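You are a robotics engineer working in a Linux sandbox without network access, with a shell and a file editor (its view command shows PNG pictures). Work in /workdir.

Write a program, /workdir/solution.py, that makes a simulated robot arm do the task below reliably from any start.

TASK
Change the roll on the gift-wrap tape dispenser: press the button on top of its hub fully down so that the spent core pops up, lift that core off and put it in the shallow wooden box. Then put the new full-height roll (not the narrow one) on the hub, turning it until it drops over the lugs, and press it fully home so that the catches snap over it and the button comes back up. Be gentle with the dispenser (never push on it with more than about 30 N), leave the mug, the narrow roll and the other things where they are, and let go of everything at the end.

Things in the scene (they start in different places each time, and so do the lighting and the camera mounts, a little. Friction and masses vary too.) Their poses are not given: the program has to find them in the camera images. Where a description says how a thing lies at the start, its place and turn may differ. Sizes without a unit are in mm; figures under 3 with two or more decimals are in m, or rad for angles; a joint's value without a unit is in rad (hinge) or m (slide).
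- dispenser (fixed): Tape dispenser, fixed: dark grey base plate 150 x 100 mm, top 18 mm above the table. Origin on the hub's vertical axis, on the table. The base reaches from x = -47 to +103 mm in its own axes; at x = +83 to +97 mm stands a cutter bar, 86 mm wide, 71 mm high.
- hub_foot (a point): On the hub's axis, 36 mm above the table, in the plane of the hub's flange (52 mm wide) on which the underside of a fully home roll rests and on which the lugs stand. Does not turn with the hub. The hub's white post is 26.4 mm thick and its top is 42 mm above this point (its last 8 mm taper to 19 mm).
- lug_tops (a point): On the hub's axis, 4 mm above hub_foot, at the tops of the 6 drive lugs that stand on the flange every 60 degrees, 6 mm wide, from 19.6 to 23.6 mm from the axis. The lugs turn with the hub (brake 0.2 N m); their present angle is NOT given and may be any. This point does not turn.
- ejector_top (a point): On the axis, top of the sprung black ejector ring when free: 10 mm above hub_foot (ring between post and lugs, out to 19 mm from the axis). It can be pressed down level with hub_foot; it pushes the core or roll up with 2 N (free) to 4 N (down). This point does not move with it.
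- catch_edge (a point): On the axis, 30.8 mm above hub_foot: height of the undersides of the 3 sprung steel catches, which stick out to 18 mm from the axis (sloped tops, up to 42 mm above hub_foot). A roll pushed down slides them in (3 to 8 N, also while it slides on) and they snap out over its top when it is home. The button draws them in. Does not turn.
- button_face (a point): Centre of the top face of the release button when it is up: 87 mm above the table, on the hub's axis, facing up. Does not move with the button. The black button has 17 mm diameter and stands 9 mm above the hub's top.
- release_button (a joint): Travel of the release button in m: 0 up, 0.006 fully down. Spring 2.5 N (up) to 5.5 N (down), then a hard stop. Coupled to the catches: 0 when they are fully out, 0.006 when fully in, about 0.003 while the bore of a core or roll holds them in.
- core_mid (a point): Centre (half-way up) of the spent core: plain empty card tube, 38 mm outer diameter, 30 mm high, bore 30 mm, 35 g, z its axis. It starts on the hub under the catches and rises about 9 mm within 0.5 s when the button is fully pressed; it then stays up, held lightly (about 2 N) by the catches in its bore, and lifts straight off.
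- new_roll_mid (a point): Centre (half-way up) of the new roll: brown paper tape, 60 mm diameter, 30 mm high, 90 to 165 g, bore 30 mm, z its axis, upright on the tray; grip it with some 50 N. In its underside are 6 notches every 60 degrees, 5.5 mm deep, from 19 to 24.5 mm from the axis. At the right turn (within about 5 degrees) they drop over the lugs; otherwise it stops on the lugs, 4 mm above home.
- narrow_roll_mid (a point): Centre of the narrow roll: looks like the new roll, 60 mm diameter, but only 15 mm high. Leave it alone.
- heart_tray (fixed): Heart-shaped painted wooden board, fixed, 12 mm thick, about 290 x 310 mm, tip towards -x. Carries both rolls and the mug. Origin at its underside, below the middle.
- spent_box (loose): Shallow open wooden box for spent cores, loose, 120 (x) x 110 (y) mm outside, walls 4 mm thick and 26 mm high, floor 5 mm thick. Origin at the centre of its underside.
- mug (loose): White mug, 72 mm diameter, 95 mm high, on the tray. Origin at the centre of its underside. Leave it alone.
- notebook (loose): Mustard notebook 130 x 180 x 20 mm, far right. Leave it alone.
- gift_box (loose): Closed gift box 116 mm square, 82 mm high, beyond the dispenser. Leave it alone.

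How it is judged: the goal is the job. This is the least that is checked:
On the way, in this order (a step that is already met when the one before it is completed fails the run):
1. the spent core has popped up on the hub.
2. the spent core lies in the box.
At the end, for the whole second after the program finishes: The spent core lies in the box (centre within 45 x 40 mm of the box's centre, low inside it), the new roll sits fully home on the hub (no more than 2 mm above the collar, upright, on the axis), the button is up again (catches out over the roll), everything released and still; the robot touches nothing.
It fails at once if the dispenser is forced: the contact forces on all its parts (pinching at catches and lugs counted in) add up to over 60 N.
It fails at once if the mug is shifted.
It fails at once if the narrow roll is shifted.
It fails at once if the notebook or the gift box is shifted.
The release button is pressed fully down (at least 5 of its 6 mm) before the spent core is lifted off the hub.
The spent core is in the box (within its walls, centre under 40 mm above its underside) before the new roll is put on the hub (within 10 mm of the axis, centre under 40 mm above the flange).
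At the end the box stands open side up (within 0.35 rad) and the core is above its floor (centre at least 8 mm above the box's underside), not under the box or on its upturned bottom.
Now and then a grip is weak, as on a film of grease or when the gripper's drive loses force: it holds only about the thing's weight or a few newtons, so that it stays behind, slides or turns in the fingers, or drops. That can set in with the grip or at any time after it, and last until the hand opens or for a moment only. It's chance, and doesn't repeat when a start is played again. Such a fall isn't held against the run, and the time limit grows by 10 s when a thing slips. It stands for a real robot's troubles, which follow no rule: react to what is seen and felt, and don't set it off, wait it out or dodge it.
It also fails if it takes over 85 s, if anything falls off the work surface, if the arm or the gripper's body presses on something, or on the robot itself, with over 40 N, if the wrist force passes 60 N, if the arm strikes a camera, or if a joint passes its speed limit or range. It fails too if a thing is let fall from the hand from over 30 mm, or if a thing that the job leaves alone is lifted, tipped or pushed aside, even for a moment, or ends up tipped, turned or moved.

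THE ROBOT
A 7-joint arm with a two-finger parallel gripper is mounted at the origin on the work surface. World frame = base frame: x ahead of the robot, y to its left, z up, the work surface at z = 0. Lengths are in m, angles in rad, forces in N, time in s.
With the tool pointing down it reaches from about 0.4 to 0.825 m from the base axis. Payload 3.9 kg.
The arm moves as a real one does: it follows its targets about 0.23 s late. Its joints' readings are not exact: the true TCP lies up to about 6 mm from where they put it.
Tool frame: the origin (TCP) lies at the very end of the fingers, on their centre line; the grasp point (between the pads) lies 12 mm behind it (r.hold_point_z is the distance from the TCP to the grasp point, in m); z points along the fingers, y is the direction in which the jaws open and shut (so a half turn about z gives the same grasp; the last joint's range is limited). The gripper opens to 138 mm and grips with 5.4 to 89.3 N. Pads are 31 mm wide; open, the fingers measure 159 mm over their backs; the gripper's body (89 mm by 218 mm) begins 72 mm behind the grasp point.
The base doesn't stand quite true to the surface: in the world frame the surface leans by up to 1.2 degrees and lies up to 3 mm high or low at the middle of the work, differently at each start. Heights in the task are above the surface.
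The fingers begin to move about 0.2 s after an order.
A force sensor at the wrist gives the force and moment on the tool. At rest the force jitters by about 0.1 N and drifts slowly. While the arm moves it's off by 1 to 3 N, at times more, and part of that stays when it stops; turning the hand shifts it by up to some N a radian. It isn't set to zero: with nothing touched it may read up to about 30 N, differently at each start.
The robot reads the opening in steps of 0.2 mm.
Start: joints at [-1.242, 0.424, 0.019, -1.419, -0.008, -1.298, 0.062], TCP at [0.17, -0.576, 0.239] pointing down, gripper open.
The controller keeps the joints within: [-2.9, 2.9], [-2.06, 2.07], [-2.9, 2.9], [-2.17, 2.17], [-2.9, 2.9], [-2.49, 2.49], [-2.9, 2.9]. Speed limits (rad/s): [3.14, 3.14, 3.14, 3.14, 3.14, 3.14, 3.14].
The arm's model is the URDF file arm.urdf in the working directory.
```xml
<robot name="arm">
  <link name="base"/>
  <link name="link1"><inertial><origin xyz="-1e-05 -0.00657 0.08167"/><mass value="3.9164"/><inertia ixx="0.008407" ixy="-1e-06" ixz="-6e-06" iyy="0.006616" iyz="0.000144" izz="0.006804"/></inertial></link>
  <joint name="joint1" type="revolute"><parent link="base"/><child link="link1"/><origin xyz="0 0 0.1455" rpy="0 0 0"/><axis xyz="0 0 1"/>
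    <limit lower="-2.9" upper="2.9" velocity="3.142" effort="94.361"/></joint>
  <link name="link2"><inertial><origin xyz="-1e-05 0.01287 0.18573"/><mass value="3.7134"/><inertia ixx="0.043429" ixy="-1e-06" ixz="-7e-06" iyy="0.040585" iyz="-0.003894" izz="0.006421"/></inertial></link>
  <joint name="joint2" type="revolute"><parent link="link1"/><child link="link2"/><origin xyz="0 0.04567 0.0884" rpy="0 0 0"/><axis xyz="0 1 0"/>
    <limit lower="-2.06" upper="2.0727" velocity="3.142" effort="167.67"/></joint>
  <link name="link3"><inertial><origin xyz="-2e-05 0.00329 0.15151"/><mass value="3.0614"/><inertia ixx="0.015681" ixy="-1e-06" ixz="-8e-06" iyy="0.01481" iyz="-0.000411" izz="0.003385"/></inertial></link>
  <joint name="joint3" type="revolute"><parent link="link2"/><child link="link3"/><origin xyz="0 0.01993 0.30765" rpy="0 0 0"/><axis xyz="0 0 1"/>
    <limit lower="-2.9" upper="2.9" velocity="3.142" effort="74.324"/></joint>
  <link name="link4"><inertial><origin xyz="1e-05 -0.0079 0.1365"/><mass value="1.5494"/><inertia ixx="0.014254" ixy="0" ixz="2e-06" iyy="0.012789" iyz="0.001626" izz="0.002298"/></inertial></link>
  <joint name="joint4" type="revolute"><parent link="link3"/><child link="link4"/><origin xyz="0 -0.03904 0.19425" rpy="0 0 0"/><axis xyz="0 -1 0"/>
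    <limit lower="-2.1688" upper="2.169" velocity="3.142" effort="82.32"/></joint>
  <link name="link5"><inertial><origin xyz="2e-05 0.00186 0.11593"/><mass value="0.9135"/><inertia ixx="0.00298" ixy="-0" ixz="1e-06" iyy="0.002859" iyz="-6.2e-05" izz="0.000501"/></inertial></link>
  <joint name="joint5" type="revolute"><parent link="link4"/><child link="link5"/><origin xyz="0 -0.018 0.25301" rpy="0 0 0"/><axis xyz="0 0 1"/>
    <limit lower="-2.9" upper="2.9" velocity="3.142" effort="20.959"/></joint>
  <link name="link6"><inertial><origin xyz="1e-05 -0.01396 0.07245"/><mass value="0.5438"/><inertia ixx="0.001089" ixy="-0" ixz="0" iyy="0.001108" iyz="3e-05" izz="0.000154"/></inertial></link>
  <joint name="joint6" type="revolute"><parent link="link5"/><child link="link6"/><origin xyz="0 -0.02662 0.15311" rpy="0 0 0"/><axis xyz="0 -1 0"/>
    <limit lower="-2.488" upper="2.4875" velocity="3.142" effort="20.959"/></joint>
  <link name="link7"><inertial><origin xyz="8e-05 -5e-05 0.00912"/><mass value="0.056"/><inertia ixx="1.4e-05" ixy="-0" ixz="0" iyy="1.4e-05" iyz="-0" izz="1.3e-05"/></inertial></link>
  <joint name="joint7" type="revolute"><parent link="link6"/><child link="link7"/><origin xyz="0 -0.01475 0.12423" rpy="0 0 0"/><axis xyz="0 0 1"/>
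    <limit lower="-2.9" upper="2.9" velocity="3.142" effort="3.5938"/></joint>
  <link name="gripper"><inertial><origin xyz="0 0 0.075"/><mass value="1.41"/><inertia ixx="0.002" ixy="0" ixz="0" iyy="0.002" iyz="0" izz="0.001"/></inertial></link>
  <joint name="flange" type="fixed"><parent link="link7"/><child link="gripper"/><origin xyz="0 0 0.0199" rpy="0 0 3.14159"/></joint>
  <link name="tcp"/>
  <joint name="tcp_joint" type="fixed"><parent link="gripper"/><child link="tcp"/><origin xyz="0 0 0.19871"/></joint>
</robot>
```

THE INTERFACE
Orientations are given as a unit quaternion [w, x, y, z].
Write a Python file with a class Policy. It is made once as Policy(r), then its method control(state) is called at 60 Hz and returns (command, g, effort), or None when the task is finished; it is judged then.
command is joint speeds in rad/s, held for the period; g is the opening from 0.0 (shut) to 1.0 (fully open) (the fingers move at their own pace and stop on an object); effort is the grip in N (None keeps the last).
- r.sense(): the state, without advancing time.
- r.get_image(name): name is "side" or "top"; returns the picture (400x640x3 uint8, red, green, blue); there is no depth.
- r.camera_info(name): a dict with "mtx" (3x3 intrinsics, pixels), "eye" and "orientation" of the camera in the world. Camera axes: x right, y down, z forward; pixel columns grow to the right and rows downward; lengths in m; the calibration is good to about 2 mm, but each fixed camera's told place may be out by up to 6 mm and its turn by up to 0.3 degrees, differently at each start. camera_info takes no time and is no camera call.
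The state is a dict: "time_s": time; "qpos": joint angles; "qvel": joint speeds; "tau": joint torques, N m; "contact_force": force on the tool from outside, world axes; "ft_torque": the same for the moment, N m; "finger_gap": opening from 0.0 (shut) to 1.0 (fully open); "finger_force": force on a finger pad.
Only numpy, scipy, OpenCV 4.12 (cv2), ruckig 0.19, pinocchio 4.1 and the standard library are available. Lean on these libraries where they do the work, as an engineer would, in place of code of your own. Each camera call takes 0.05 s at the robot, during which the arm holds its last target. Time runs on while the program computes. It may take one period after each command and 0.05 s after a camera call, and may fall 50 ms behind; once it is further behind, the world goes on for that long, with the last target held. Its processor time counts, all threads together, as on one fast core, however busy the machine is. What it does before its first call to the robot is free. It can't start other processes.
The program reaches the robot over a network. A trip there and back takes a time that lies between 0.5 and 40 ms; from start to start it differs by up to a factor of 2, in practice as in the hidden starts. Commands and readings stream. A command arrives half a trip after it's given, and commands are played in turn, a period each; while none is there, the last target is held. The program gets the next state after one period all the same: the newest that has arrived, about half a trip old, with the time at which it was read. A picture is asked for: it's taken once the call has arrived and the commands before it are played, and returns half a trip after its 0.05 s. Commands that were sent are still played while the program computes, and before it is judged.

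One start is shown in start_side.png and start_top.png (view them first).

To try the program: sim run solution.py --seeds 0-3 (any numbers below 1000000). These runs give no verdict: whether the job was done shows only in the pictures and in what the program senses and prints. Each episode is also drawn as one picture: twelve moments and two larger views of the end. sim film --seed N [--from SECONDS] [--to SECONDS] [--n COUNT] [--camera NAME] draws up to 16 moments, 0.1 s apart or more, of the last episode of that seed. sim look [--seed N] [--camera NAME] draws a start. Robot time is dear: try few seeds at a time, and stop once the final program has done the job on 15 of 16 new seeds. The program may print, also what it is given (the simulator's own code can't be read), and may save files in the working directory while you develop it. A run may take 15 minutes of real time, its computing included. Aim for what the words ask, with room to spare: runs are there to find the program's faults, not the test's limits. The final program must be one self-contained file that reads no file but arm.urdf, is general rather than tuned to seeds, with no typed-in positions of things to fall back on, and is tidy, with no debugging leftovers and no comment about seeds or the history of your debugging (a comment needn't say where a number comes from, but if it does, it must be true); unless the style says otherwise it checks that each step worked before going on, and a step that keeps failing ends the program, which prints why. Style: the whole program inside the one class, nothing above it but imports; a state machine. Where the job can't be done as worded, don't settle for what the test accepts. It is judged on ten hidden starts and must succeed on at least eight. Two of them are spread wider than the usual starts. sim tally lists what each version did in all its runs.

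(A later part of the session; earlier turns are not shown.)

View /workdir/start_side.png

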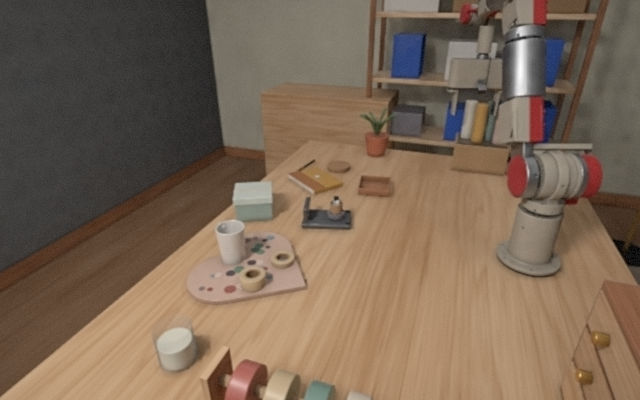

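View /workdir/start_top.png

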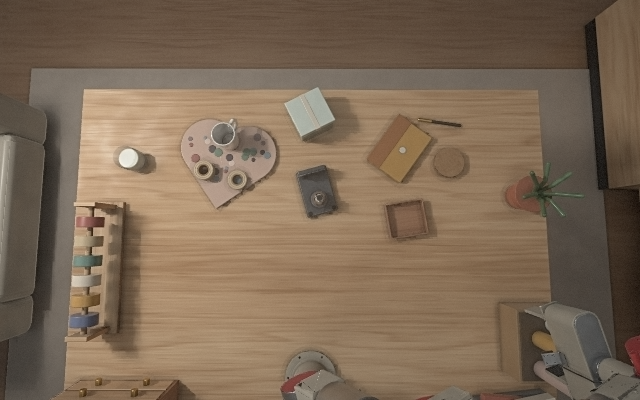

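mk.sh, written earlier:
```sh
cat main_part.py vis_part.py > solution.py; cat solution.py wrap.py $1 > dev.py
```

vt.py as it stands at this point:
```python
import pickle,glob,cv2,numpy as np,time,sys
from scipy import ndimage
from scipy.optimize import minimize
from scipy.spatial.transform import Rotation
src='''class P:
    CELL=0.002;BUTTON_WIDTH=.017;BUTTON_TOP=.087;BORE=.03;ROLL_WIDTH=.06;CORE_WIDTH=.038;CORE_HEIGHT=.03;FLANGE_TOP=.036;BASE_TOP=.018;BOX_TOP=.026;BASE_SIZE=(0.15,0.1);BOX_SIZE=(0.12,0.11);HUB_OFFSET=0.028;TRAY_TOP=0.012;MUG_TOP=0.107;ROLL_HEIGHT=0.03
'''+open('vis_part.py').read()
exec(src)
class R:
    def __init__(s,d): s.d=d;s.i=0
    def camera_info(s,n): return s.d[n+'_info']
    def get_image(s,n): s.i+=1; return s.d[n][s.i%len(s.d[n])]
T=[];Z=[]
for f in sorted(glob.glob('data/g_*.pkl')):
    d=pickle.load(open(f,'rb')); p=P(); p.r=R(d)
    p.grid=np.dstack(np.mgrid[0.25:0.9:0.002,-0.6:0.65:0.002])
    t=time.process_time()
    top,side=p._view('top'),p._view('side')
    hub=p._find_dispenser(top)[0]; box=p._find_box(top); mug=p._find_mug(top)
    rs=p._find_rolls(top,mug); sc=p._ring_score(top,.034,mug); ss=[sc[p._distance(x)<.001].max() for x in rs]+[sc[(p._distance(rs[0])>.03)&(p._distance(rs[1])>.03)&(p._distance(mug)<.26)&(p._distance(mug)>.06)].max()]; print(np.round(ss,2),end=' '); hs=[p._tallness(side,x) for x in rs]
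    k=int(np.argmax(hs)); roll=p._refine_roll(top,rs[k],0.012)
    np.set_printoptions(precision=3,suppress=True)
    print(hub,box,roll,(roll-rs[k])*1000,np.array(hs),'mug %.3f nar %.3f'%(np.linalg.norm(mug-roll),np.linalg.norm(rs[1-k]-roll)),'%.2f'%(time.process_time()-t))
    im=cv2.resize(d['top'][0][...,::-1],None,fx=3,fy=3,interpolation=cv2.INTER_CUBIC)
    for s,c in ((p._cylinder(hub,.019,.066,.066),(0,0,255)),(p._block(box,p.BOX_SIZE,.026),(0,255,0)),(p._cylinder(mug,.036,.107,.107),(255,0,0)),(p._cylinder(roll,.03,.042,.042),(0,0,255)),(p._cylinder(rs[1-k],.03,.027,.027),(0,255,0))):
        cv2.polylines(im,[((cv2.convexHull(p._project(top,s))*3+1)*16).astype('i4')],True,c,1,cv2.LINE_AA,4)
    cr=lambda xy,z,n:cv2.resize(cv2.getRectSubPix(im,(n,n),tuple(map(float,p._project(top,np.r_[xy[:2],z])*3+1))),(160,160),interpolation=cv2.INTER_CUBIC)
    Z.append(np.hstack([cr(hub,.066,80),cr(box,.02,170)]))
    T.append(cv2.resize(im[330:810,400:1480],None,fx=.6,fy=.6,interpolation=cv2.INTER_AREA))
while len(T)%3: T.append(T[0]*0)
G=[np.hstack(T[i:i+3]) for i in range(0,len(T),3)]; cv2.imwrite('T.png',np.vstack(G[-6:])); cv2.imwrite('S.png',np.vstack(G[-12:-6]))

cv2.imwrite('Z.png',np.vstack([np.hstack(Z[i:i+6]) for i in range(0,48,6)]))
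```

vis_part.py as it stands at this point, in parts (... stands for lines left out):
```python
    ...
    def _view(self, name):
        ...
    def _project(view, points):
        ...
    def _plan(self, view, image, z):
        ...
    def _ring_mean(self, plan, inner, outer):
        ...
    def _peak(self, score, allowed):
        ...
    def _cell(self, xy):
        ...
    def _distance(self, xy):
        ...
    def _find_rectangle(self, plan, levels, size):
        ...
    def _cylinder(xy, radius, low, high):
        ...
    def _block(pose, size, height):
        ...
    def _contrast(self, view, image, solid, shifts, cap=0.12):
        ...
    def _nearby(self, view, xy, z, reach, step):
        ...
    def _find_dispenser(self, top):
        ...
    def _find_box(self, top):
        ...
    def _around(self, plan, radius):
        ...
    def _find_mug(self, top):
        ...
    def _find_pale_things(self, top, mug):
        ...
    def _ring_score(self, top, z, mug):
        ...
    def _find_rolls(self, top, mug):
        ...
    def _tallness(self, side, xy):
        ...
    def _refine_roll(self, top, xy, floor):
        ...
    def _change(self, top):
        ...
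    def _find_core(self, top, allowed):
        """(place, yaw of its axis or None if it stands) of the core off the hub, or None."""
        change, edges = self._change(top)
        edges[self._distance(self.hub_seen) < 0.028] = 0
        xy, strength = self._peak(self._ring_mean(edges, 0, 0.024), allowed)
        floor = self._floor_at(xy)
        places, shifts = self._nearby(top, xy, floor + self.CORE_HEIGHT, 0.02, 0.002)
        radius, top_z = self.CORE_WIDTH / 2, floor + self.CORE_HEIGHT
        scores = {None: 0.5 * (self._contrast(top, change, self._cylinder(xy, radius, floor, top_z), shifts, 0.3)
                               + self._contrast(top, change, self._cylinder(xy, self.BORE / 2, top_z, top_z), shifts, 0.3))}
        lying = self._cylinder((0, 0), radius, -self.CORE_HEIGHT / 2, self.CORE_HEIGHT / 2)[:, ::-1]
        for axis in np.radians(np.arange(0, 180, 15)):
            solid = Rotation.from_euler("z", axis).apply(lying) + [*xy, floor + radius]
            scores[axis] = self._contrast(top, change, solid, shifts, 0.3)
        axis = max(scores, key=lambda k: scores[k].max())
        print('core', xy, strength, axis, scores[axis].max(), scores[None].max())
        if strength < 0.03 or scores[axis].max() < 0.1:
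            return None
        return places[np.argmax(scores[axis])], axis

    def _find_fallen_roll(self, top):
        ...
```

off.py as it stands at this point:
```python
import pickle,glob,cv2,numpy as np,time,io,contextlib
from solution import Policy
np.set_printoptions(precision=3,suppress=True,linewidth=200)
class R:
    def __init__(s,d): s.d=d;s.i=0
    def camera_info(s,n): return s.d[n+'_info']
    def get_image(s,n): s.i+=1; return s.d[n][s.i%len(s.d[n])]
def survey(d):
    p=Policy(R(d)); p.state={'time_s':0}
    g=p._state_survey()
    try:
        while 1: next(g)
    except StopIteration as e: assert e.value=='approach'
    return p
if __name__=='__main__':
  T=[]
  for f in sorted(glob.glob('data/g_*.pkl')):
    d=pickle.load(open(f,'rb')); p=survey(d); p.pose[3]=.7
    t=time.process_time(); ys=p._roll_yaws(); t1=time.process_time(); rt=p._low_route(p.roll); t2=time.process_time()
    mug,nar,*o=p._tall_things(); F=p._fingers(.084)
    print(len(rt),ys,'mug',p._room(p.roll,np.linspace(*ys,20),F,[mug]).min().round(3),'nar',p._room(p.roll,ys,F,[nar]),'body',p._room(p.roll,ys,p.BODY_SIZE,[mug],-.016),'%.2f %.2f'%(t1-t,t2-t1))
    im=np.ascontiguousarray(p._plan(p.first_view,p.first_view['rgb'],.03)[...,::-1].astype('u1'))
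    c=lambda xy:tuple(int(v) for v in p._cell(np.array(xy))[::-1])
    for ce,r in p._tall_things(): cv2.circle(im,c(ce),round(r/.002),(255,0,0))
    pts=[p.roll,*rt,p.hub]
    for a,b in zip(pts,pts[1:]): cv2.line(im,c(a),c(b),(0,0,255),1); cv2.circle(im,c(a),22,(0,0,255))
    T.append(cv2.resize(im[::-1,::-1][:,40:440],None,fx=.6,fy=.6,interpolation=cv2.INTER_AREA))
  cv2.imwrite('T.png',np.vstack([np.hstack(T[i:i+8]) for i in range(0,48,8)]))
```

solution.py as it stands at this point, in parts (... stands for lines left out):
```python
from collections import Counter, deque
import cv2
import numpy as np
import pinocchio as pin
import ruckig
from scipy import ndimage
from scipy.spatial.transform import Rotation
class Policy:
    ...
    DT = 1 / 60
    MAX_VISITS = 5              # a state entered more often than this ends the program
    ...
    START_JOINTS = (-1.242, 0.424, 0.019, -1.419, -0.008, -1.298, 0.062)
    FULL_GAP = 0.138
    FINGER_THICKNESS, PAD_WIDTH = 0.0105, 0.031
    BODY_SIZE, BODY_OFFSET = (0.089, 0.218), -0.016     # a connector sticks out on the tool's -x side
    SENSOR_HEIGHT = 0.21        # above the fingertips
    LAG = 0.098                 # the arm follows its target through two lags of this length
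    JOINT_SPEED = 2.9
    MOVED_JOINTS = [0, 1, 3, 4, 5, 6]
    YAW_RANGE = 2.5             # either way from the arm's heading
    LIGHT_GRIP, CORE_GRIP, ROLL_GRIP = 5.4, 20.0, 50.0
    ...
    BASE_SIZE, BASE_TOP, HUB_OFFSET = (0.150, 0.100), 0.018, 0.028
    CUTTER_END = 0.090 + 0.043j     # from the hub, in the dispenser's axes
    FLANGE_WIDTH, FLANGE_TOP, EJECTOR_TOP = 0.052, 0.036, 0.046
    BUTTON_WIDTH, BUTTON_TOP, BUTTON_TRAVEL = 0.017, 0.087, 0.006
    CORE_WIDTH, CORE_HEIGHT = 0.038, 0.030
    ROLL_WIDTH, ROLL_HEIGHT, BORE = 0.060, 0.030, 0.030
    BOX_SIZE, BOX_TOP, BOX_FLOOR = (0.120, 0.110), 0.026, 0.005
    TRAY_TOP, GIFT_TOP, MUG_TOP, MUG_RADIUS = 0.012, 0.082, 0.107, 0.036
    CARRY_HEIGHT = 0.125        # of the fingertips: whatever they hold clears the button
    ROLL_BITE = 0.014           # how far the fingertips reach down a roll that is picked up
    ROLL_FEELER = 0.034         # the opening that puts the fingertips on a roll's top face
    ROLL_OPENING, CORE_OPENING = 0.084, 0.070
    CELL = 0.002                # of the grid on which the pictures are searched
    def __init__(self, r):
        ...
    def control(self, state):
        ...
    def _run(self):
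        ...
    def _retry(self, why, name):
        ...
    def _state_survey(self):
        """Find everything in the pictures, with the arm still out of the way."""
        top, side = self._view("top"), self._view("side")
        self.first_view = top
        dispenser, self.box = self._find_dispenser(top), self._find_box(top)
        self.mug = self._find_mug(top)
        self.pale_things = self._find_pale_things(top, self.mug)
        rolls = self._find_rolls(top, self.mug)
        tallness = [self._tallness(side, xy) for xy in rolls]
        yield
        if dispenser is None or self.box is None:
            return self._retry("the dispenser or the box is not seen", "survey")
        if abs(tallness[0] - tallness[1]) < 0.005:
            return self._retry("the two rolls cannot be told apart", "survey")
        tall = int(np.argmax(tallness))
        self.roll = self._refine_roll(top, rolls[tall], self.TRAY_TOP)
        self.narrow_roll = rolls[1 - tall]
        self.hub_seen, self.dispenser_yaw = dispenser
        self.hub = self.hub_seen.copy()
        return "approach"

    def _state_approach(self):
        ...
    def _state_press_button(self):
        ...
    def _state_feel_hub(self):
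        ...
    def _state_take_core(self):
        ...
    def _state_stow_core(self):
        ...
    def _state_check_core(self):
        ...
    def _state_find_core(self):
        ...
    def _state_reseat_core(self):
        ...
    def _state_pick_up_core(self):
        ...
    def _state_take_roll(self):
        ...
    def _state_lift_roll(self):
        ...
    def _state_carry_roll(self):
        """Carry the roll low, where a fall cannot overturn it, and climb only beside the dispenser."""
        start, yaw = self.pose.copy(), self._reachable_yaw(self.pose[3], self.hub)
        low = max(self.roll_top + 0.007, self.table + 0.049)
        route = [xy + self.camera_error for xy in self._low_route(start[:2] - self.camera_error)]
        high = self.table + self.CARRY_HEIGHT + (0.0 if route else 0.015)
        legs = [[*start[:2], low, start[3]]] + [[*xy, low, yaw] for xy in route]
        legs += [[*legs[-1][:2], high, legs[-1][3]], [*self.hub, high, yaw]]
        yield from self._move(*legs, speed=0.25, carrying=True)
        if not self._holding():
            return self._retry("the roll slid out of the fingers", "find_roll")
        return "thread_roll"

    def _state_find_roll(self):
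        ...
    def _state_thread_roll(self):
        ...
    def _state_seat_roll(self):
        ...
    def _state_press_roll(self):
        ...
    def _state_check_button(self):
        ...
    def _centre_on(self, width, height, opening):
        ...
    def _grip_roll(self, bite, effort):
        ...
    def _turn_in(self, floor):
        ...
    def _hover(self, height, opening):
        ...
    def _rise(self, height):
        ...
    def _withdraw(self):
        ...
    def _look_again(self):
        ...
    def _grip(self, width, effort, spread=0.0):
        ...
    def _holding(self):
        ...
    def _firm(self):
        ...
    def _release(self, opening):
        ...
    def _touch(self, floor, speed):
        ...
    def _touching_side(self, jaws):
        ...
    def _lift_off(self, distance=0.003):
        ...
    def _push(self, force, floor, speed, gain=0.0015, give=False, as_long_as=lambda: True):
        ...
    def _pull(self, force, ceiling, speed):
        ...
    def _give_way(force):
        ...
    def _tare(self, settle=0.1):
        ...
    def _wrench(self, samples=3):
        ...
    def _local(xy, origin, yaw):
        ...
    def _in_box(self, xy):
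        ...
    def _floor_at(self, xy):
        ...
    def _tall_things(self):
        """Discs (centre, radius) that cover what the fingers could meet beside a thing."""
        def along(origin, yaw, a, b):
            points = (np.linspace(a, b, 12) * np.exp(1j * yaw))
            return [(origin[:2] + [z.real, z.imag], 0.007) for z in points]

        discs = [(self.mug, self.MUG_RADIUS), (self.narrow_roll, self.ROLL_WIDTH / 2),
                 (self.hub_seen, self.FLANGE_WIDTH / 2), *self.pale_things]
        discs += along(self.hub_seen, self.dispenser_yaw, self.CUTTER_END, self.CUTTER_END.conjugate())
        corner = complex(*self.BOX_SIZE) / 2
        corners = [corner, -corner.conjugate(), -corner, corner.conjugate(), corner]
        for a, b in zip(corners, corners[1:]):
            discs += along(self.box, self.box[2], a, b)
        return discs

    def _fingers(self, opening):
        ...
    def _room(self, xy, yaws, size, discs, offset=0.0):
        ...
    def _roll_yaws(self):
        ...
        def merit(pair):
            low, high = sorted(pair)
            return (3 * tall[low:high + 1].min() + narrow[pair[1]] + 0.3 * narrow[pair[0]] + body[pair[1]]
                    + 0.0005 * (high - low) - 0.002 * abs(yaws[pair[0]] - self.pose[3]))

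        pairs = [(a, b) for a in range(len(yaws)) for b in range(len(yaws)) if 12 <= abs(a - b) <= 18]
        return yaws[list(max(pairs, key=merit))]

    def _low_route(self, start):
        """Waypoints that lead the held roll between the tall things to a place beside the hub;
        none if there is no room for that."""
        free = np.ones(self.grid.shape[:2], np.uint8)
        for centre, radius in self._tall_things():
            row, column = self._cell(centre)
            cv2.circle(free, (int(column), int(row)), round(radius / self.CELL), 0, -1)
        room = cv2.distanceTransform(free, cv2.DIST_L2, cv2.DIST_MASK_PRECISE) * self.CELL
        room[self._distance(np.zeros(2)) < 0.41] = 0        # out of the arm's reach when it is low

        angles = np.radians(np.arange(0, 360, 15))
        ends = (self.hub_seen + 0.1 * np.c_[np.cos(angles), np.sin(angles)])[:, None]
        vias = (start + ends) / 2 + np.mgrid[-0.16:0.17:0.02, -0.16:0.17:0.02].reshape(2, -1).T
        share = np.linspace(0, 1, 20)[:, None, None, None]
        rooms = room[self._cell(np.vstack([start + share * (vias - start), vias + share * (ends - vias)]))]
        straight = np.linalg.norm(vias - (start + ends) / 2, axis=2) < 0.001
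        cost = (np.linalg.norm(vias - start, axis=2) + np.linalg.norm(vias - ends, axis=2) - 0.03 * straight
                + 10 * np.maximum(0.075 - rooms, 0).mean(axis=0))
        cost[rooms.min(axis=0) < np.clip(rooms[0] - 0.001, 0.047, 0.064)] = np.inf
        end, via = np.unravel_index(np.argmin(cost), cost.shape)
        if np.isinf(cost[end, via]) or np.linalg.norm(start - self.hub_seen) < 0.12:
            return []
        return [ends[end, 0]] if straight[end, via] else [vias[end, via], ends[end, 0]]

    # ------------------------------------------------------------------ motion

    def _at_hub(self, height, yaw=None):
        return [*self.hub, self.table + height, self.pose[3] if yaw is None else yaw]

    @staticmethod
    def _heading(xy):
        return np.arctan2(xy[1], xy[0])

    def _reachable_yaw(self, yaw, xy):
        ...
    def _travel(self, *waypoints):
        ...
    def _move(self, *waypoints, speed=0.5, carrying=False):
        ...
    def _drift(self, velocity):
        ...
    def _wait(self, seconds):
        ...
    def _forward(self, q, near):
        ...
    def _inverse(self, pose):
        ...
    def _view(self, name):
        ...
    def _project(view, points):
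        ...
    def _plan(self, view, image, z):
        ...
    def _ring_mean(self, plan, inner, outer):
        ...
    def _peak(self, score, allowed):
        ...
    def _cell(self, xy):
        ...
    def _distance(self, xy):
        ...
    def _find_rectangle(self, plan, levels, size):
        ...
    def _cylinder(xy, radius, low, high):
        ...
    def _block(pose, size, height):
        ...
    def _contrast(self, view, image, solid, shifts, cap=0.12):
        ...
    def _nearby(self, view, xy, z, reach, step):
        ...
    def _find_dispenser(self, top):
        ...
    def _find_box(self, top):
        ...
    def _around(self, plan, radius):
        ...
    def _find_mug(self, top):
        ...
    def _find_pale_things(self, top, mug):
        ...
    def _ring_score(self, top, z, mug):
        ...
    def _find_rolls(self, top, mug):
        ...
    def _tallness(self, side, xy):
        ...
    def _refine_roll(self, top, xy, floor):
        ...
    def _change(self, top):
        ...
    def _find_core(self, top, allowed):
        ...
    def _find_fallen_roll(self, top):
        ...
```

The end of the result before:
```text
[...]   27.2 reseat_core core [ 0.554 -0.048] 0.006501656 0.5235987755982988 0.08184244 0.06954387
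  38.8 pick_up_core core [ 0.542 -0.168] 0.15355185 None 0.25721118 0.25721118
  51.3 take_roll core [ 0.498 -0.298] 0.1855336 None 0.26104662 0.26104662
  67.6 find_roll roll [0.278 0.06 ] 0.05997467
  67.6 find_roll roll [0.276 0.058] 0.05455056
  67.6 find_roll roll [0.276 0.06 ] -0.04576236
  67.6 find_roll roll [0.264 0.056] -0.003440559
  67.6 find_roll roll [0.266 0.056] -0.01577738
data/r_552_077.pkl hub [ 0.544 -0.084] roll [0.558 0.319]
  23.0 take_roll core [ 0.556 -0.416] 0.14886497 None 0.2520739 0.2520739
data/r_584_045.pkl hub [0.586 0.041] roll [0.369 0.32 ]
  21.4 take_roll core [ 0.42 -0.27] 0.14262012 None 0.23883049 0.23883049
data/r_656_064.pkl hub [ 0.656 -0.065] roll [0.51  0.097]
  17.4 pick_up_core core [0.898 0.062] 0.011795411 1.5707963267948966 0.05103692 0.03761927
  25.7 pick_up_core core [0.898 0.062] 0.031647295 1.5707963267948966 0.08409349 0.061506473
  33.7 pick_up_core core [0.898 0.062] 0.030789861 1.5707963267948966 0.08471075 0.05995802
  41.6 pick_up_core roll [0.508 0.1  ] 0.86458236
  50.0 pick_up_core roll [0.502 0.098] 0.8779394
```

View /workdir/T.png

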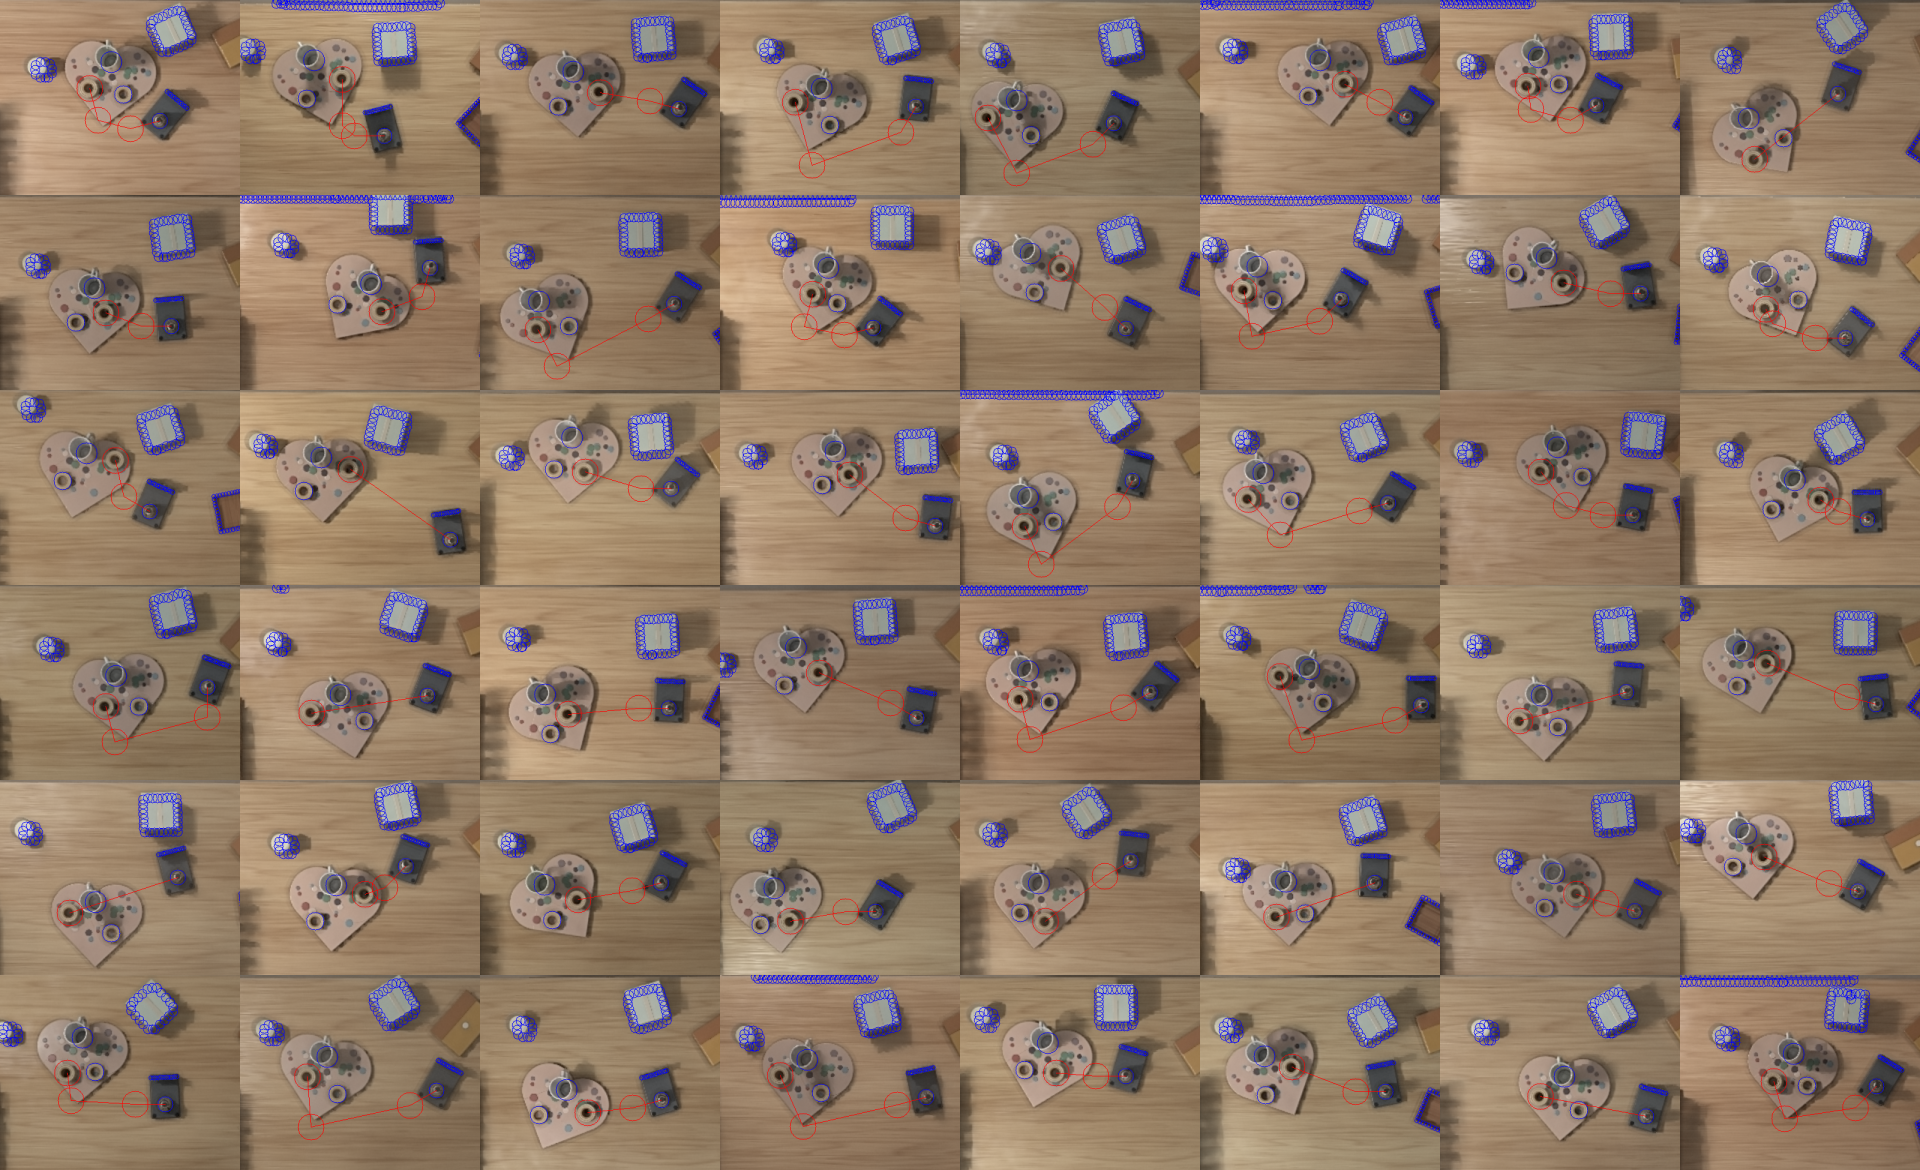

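```bash
cd /workdir; python3 - <<'E'
s=open('main_part.py').read()
def rep(a,b,new):
    global s
    i=s.index(a); j=s.index(b,i); s=s[:i]+new+s[j:]
def sub(a,b):
    global s
    assert a in s,a
    s=s.replace(a,b)
rep('    def _low_route','    # ------------------------------------------------------------------ motion','''    def _low_route(self, start):
        """Waypoints that lead the held roll between the tall things to a place beside the hub (none if
        there is no room), and whether they pass over the narrow roll for want of a way round it."""
        mug, narrow_roll, *others = self._tall_things()
        free = np.ones(self.grid.shape[:2], np.uint8)
        for centre, radius in (mug, *others):
            row, column = self._cell(centre)
            cv2.circle(free, (int(column), int(row)), round(radius / self.CELL), 0, -1)
        room = cv2.distanceTransform(free, cv2.DIST_L2, cv2.DIST_MASK_PRECISE) * self.CELL
        room[self._distance(np.zeros(2)) < 0.41] = 0        # too near the base for a low hand

        ends = np.outer((0.1, 0.14), np.exp(1j * np.radians(np.arange(0, 360, 15)))).reshape(-1, 1)
        ends = self.hub_seen + np.dstack([ends.real, ends.imag])
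        bends = 0.025 * np.mgrid[-8:9, -8:9].reshape(2, -1).T
        vias = (start + ends) / 2 + bends
        share = np.linspace(0, 1, 20)[:, None, None, None]
        cells = self._cell(np.vstack([start + share * (vias - start), vias + share * (ends - vias)]))
        rooms, beside = room[cells], self._distance(narrow_roll[0])[cells] - narrow_roll[1]
        cost = (np.linalg.norm(vias - start, axis=2) + np.linalg.norm(vias - ends, axis=2) + 0.03 * bends.any(axis=1)
                + 4 * np.linalg.norm(ends - self.hub_seen, axis=2)
                + 10 * (np.maximum(0.075 - rooms, 0) + np.maximum(0.07 - beside, 0)).mean(axis=0))
        over = beside.min(axis=0) < 0.048
        cost = np.where(rooms.min(axis=0) < np.clip(rooms[0] - 0.001, 0.047, 0.064), np.inf, cost + 0.5 * over)
        end, via = np.unravel_index(np.argmin(cost), cost.shape)
        if np.isinf(cost[end, via]) or np.linalg.norm(start - self.hub_seen) < 0.12:
            return [], False
        return [vias[end, via], ends[end, 0]] if bends[via].any() else [ends[end, 0]], over[end, via]

''')
sub('''        low = max(self.roll_top + 0.007, self.table + 0.049)
        route = [xy + self.camera_error for xy in self._low_route(start[:2] - self.camera_error)]
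''','''        route, over_narrow_roll = self._low_route(start[:2] - self.camera_error)
        low = max(self.roll_top + 0.007, self.table + 0.049) + 0.016 * over_narrow_roll
''')
sub("[[*xy, low, yaw] for xy in route]","[[*(xy + self.camera_error), low, yaw] for xy in route]")
open('main_part.py','w').write(s)
s=open('vis_part.py').read()
sub("if strength < 0.03 or scores[axis].max() < 0.1:","if strength < 0.04 or scores[axis].max() < 0.12:")
open('vis_part.py','w').write(s)
E
sh mk.sh; sed -i 's/rt=p._low_route(p.roll)/rt,ov=p._low_route(p.roll)/; s/print(len(rt),/print(len(rt),ov,/' off.py; OMP_NUM_THREADS=1 python3 off.py | awk '{print $1,$2,$NF}' | sort | uniq -c;  sim run dev.py --seeds 11-14
```

View /workdir/T.png

```text
      1 1 False 0.04
      1 1 False 0.05
     11 1 False 0.06
      4 1 False 0.07
      5 1 False 0.08
      1 1 False 0.09
      2 2 False 0.05
      4 2 False 0.06
     12 2 False 0.07
      4 2 False 0.08
      1 2 True 0.05
      2 2 True 0.06
seed 11: ran (47.05 s, 0.48 s of it while the program computed)
  peaks (forces smoothed over 0.04 s; joint_speed as a share of its limit): {'wrist_N': 19.98, 'joint_speed': 0.55}
  printed:
    core [ 0.426 -0.444] 0.2160062 None 0.2699945 0.2699945
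    button 9.414913305078043e-05
    456_057 survey@0.0 approach@0.6 press_button@2.9 feel_hub@5.9 take_core@12.8 stow_core@15.7 check_core@21.6 take_roll@23.6 lift_roll@30.0 carry_roll@31.5 thread_roll@34.5 seat_roll@37.5 check_button@42.4 cam err [6.2 0.8] table -7.2
seed 12: ran (47.83 s, 0.54 s of it while the program computed)
  peaks (forces smoothed over 0.04 s; joint_speed as a share of its limit): {'wrist_N': 19.26, 'joint_speed': 0.55}
  printed:
    core [ 0.532 -0.258] 0.21873657 None 0.2634012 0.2634012
    button 7.055693634741567e-05
    549_098 survey@0.0 approach@0.7 press_button@3.1 feel_hub@6.0 take_core@13.2 stow_core@16.1 check_core@21.5 take_roll@23.5 lift_roll@30.4 carry_roll@32.0 thread_roll@35.5 seat_roll@38.6 check_button@43.1 cam err [-0.8 -2.5] table -3.8
seed 13: ran (46.46 s, 0.42 s of it while the program computed)
  peaks (forces smoothed over 0.04 s; joint_speed as a share of its limit): {'wrist_N': 19.04, 'joint_speed': 0.55}
  printed:
    core [ 0.626 -0.242] 0.17209744 None 0.24820082 0.24820082
    button 1.3657985354881275e-05
    453_016 survey@0.0 approach@0.6 press_button@2.8 feel_hub@5.4 take_core@12.0 stow_core@14.8 check_core@20.2 take_roll@21.8 lift_roll@28.8 carry_roll@30.4 thread_roll@32.7 seat_roll@35.7 check_button@41.8 cam err [-5.8 -2.1] table -1.6
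seed 14: ran (50.83 s, 0.46 s of it while the program computed)
  peaks (forces smoothed over 0.04 s; joint_speed as a share of its limit): {'wrist_N': 18.05, 'joint_speed': 0.55}
  printed:
    core [ 0.46 -0.28] 0.22637065 None 0.27310827 0.27310827
    36.7 s: the grip on the roll went weak; next: seat_roll
    40.7 s: the grip on the roll went weak; next: seat_roll
    button 9.306852366516849e-05
    570_100 survey@0.0 approach@0.6 press_button@2.6 feel_hub@5.5 take_core@11.9 stow_core@14.8 check_core@20.0 take_roll@21.5 lift_roll@27.8 carry_roll@29.4 thread_roll@31.8 seat_roll@34.8 seat_roll@36.7 seat_roll@40.7 check_button@46.1 cam err [ 2.6 -2. ] table -3.2
seed 11 drawn, picture: /workdir/pics/film_66_11.png
seed 12 drawn, picture: /workdir/pics/film_66_12.png
seed 13 drawn, picture: /workdir/pics/film_66_13.png
seed 14 drawn, picture: /workdir/pics/film_66_14.png
4 run
```

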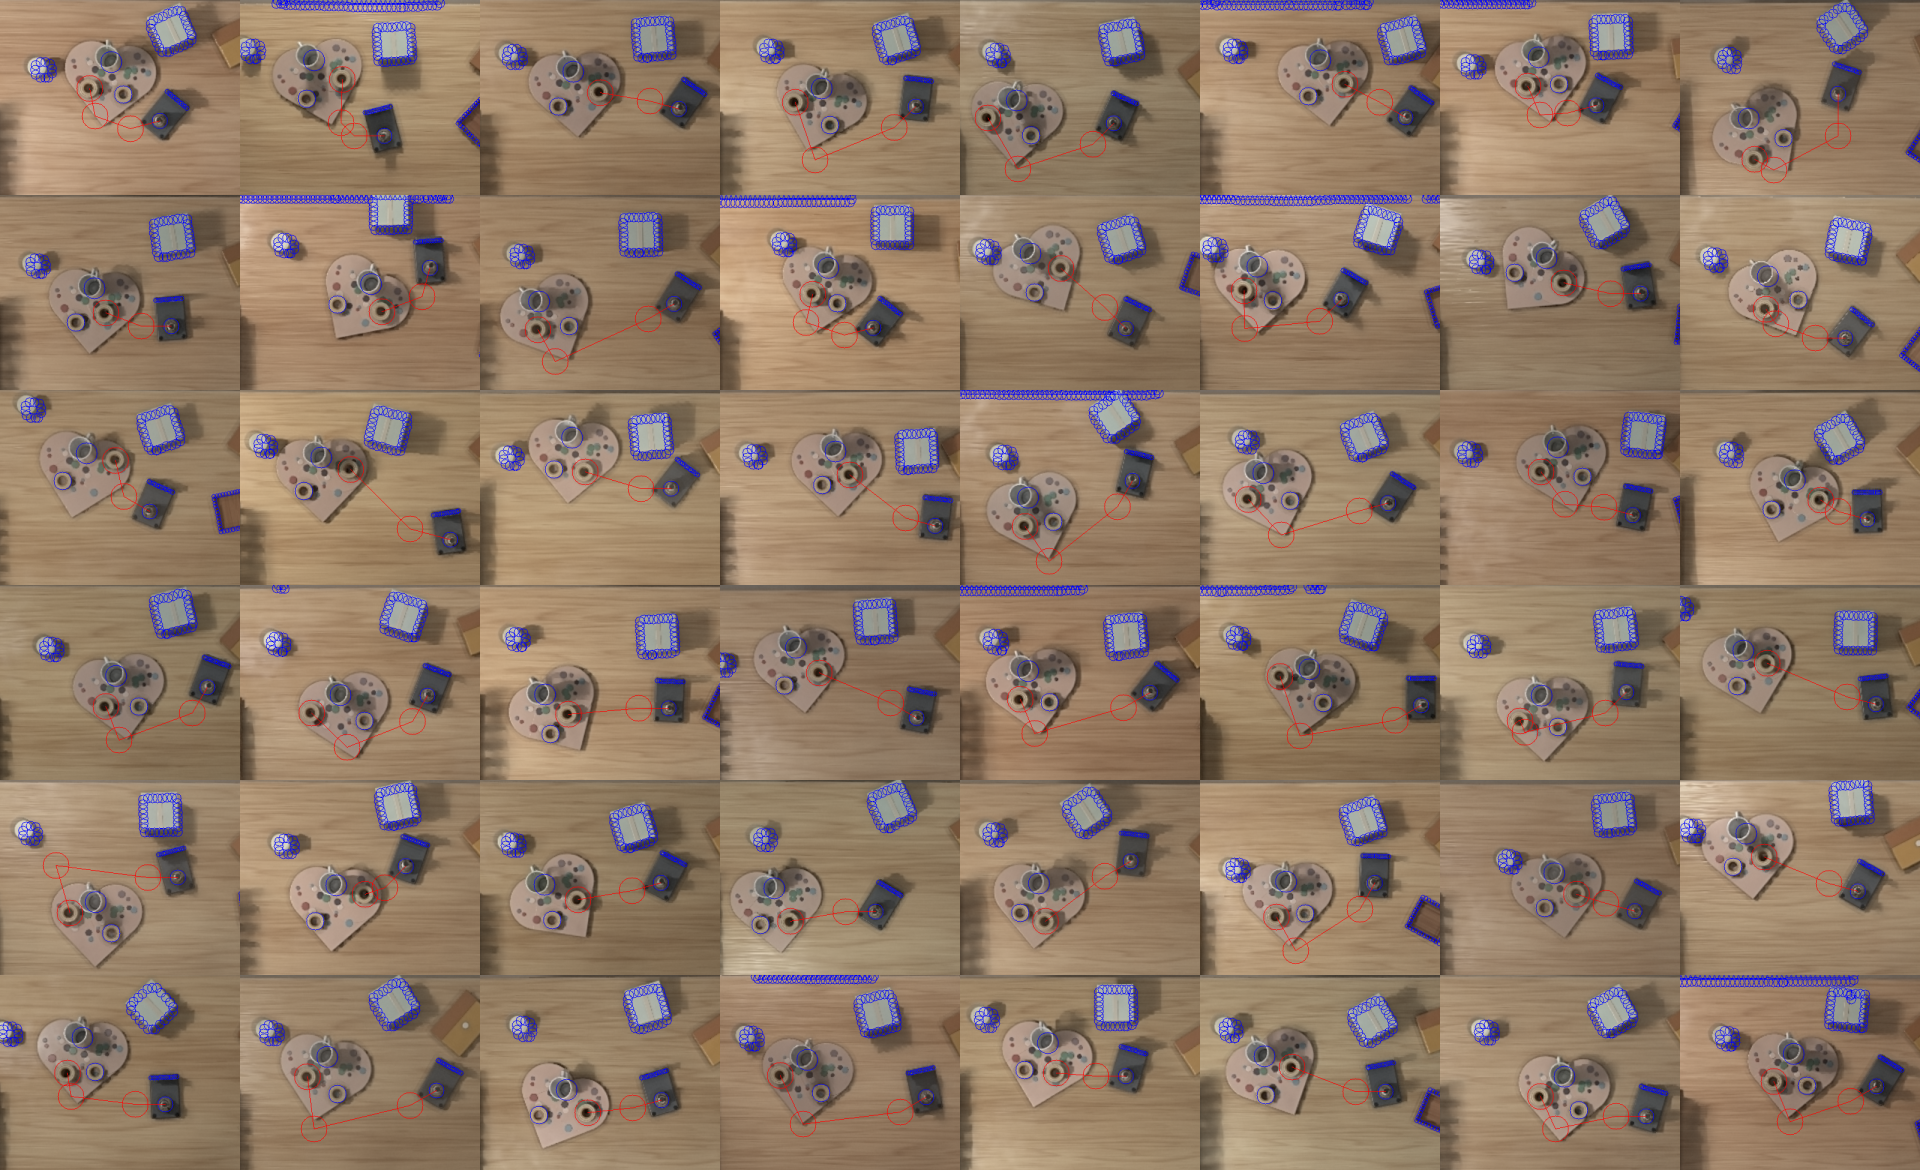

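```bash
cd /workdir; python3 - <<'E'
s=open('main_part.py').read()
def sub(a,b):
    global s
    assert a in s,a
    s=s.replace(a,b)
sub('''        self.narrow_roll = rolls[1 - tall]
''','''        self.narrow_roll = rolls[1 - tall]
        away = self.mug - np.mean(rolls, axis=0)            # the handle is somewhere on the mug's far side
        self.other_things = [(self.mug + 0.035 * away / np.linalg.norm(away), 0.045),
                             *self._find_pale_things(top, self.mug)]
''')
sub("        self.pale_things = self._find_pale_things(top, self.mug)\n","")
sub("*self.pale_things]","*self.other_things]")
open('main_part.py','w').write(s)
E
cat > inj.py <<'E'
    def inject(s, out):
        if not hasattr(s, 'hub_seen'): return out
        t = s.state['time_s']
        if not hasattr(s, 'done_'):
            s.done_ = {}; s.t0 = {}; s.k = int(abs(s.hub_seen[0]) * 2000) + int(abs(s.hub_seen[1]) * 2000)
        s.t0.setdefault(s.cur, t); dt = t - s.t0[s.cur]
        go = (s.cur == 'stow_core' and (dt > 0.08 if s.k % 2 else np.linalg.norm(s.tcp[:2] - s.box[:2]) < 0.16)) or (s.cur == 'carry_roll' and dt > [.5, .8, 1.1][s.k % 3])
        if go and s.cur not in s.done_:
            s.done_[s.cur] = t; print('INJECT', s.cur, s.k % 2, s.k % 3, '%.1f' % t)
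        if s.cur in s.done_ and t < s.done_[s.cur] + 0.3:
            return out[0], (s.opening + 0.016) / s.FULL_GAP, out[2]
        return out
E
sh mk.sh inj.py;  OMP_NUM_THREADS=1 python3 off.py | awk '{print $1,$2}' | sort | uniq -c; sim run dev.py --seeds 15-18; sim tally
```

```text
     23 1 False
     21 2 False
      4 2 True
seed 15: ran (72.41 s, 0.67 s of it while the program computed)
  peaks (forces smoothed over 0.04 s; joint_speed as a share of its limit): {'wrist_N': 20.2, 'joint_speed': 0.61}
  printed:
    INJECT stow_core 1 1 16.2
    17.4 s: the core slid out of the fingers; next: find_core
    core [ 0.424 -0.12 ] 0.13188964 None 0.24566002 0.24566002
    core [ 0.378 -0.25 ] 0.14657408 None 0.24309215 0.24309215
    INJECT carry_roll 1 1 40.8
    42.1 s: the roll slid out of the fingers; next: find_roll
    roll [0.456 0.196] 0.90252775
    62.8 s: the grip on the roll went weak; next: seat_roll
    button 1.6413561042816216e-05
    421_017 survey@0.0 approach@0.5 press_button@2.8 feel_hub@5.6 take_core@13.2 stow_core@16.1 find_core@17.4 pick_up_core@19.9 stow_core@25.6 check_core@30.6 take_roll@32.3 lift_roll@38.5 carry_roll@40.0 find_roll@42.1 take_roll@45.1 lift_roll@54.0 carry_roll@55.4 thread_roll@57.6 seat_roll@60.9 seat_roll@62.8 check_button@67.8 cam err [ 1.6 -2.5] table -5.6
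seed 16: ran (79.23 s, 0.77 s of it while the program computed)
  peaks (forces smoothed over 0.04 s; joint_speed as a share of its limit): {'wrist_N': 20.12, 'joint_speed': 0.55}
  printed:
    INJECT stow_core 1 1 14.9
    16.6 s: the core slid out of the fingers; next: find_core
    core [ 0.51  -0.032] 0.22386897 None 0.29774573 0.29774573
    core [ 0.486 -0.4  ] 0.23325439 None 0.26162487 0.26162487
    INJECT carry_roll 1 1 40.7
    41.8 s: the roll slid out of the fingers; next: find_roll
    roll [0.572 0.1  ] 0.9356466
    button -0.0026800951759440583
    66.1 s: the catches are not out; next: press_roll
    button 9.785125991984556e-05
    514_014 survey@0.0 approach@0.6 press_button@2.8 feel_hub@5.5 take_core@12.0 stow_core@14.8 find_core@16.6 pick_up_core@19.1 stow_core@25.0 check_core@30.3 take_roll@32.0 lift_roll@38.4 carry_roll@39.9 find_roll@41.8 take_roll@44.7 lift_roll@53.3 carry_roll@54.8 thread_roll@56.3 seat_roll@59.4 check_button@63.5 press_roll@66.1 seat_roll@69.0 check_button@74.5 cam err [1.8 4.3] table -1.0
seed 17: ran (59.3 s, 0.61 s of it while the program computed)
  peaks (forces smoothed over 0.04 s; joint_speed as a share of its limit): {'wrist_N': 21.67, 'joint_speed': 0.55}
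  printed:
    INJECT stow_core 0 2 15.6
    16.7 s: the core slid out of the fingers; next: find_core
    core [ 0.566 -0.34 ] 0.16165103 None 0.26275468 0.26275468
    INJECT carry_roll 0 2 31.0
    32.1 s: the roll slid out of the fingers; next: find_roll
    roll [0.408 0.152] 0.94519854
    button 1.5621099541535122e-05
    413_106 survey@0.0 approach@0.6 press_button@2.6 feel_hub@5.3 take_core@12.2 stow_core@15.0 find_core@16.7 take_roll@19.6 lift_roll@28.4 carry_roll@29.9 find_roll@32.1 take_roll@35.0 lift_roll@43.6 carry_roll@45.1 thread_roll@47.7 seat_roll@50.6 check_button@54.7 cam err [ 5.7 -5.4] table -4.1
seed 18: ran (85.08 s, 1.35 s of it while the program computed)
  peaks (forces smoothed over 0.04 s; joint_speed as a share of its limit): {'wrist_N': 12.38, 'joint_speed': 0.55}
  printed:
    INJECT stow_core 0 1 15.6
    16.8 s: the core slid out of the fingers; next: find_core
    core [ 0.388 -0.406] 0.21910208 1.5707963267948966 0.27211228 0.2665165
    INJECT carry_roll 0 1 32.1
    33.5 s: the roll slid out of the fingers; next: find_roll
    roll [0.368 0.352] 0.83545685
    44.5 s: the roll was missed; next: find_roll
    roll [0.364 0.35 ] 0.81540155
    56.0 s: the roll was missed; next: find_roll
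    roll [0.358 0.348] 0.84637415
    67.5 s: the roll was missed; next: find_roll
    roll [0.356 0.346] 0.86690867
    78.6 s: the roll was missed; next: find_roll
    roll [0.35  0.342] 0.88602495
    Giving up: 'take_roll' keeps failing (the roll was missed).
    471_029 survey@0.0 approach@0.6 press_button@2.9 feel_hub@5.6 take_core@11.6 stow_core@14.4 find_core@16.8 take_roll@19.8 lift_roll@29.8 carry_roll@31.3 find_roll@33.5 take_roll@37.2 find_roll@44.5 take_roll@48.6 find_roll@56.0 take_roll@60.1 find_roll@67.5 take_roll@71.7 find_roll@78.6 cam err [-1.7 -2.4] table -2.8
seed 15 drawn, picture: /workdir/pics/film_70_15.png
seed 16 drawn, picture: /workdir/pics/film_70_16.png
seed 17 drawn, picture: /workdir/pics/film_70_17.png
seed 18 drawn, picture: /workdir/pics/film_70_18.png
4 run
version 1, grab.py: 16 runs, on seeds 0-15; peak wrist force 3 N, highest fall 0 mm, largest shift of a thing to be left alone 0 mm
version 2, exp.py: 1 runs, on seeds 0; peak wrist force 14 N, highest fall 0 mm, largest shift of a thing to be left alone 0 mm
version 3, dev.py: 1 runs, on seeds 0; peak wrist force 30 N, highest fall 0 mm, largest shift of a thing to be left alone 0 mm
version 4, dev.py: 4 runs, on seeds 1-4; peak wrist force 19 N, highest fall 2 mm, largest shift of a thing to be left alone 0 mm
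version 5, dev.py: 4 runs, on seeds 3-6; peak wrist force 19 N, highest fall 0 mm, largest shift of a thing to be left alone 0 mm
version 6, grab.py: 32 runs, on seeds 100-131; peak wrist force 3 N, highest fall 0 mm, largest shift of a thing to be left alone 0 mm
version 7, dev.py: 4 runs, on seeds 7-10; peak wrist force 22 N, highest fall 82 mm, largest shift of a thing to be left alone 4 mm
version 8, dev.py: 4 runs, on seeds 11-14; peak wrist force 20 N, highest fall 0 mm, largest shift of a thing to be left alone 0 mm
version 9, dev.py: 4 runs, on seeds 15-18; peak wrist force 22 N, highest fall 68 mm, largest shift of a thing to be left alone 0 mm
The program as it stands hasn't run.
```

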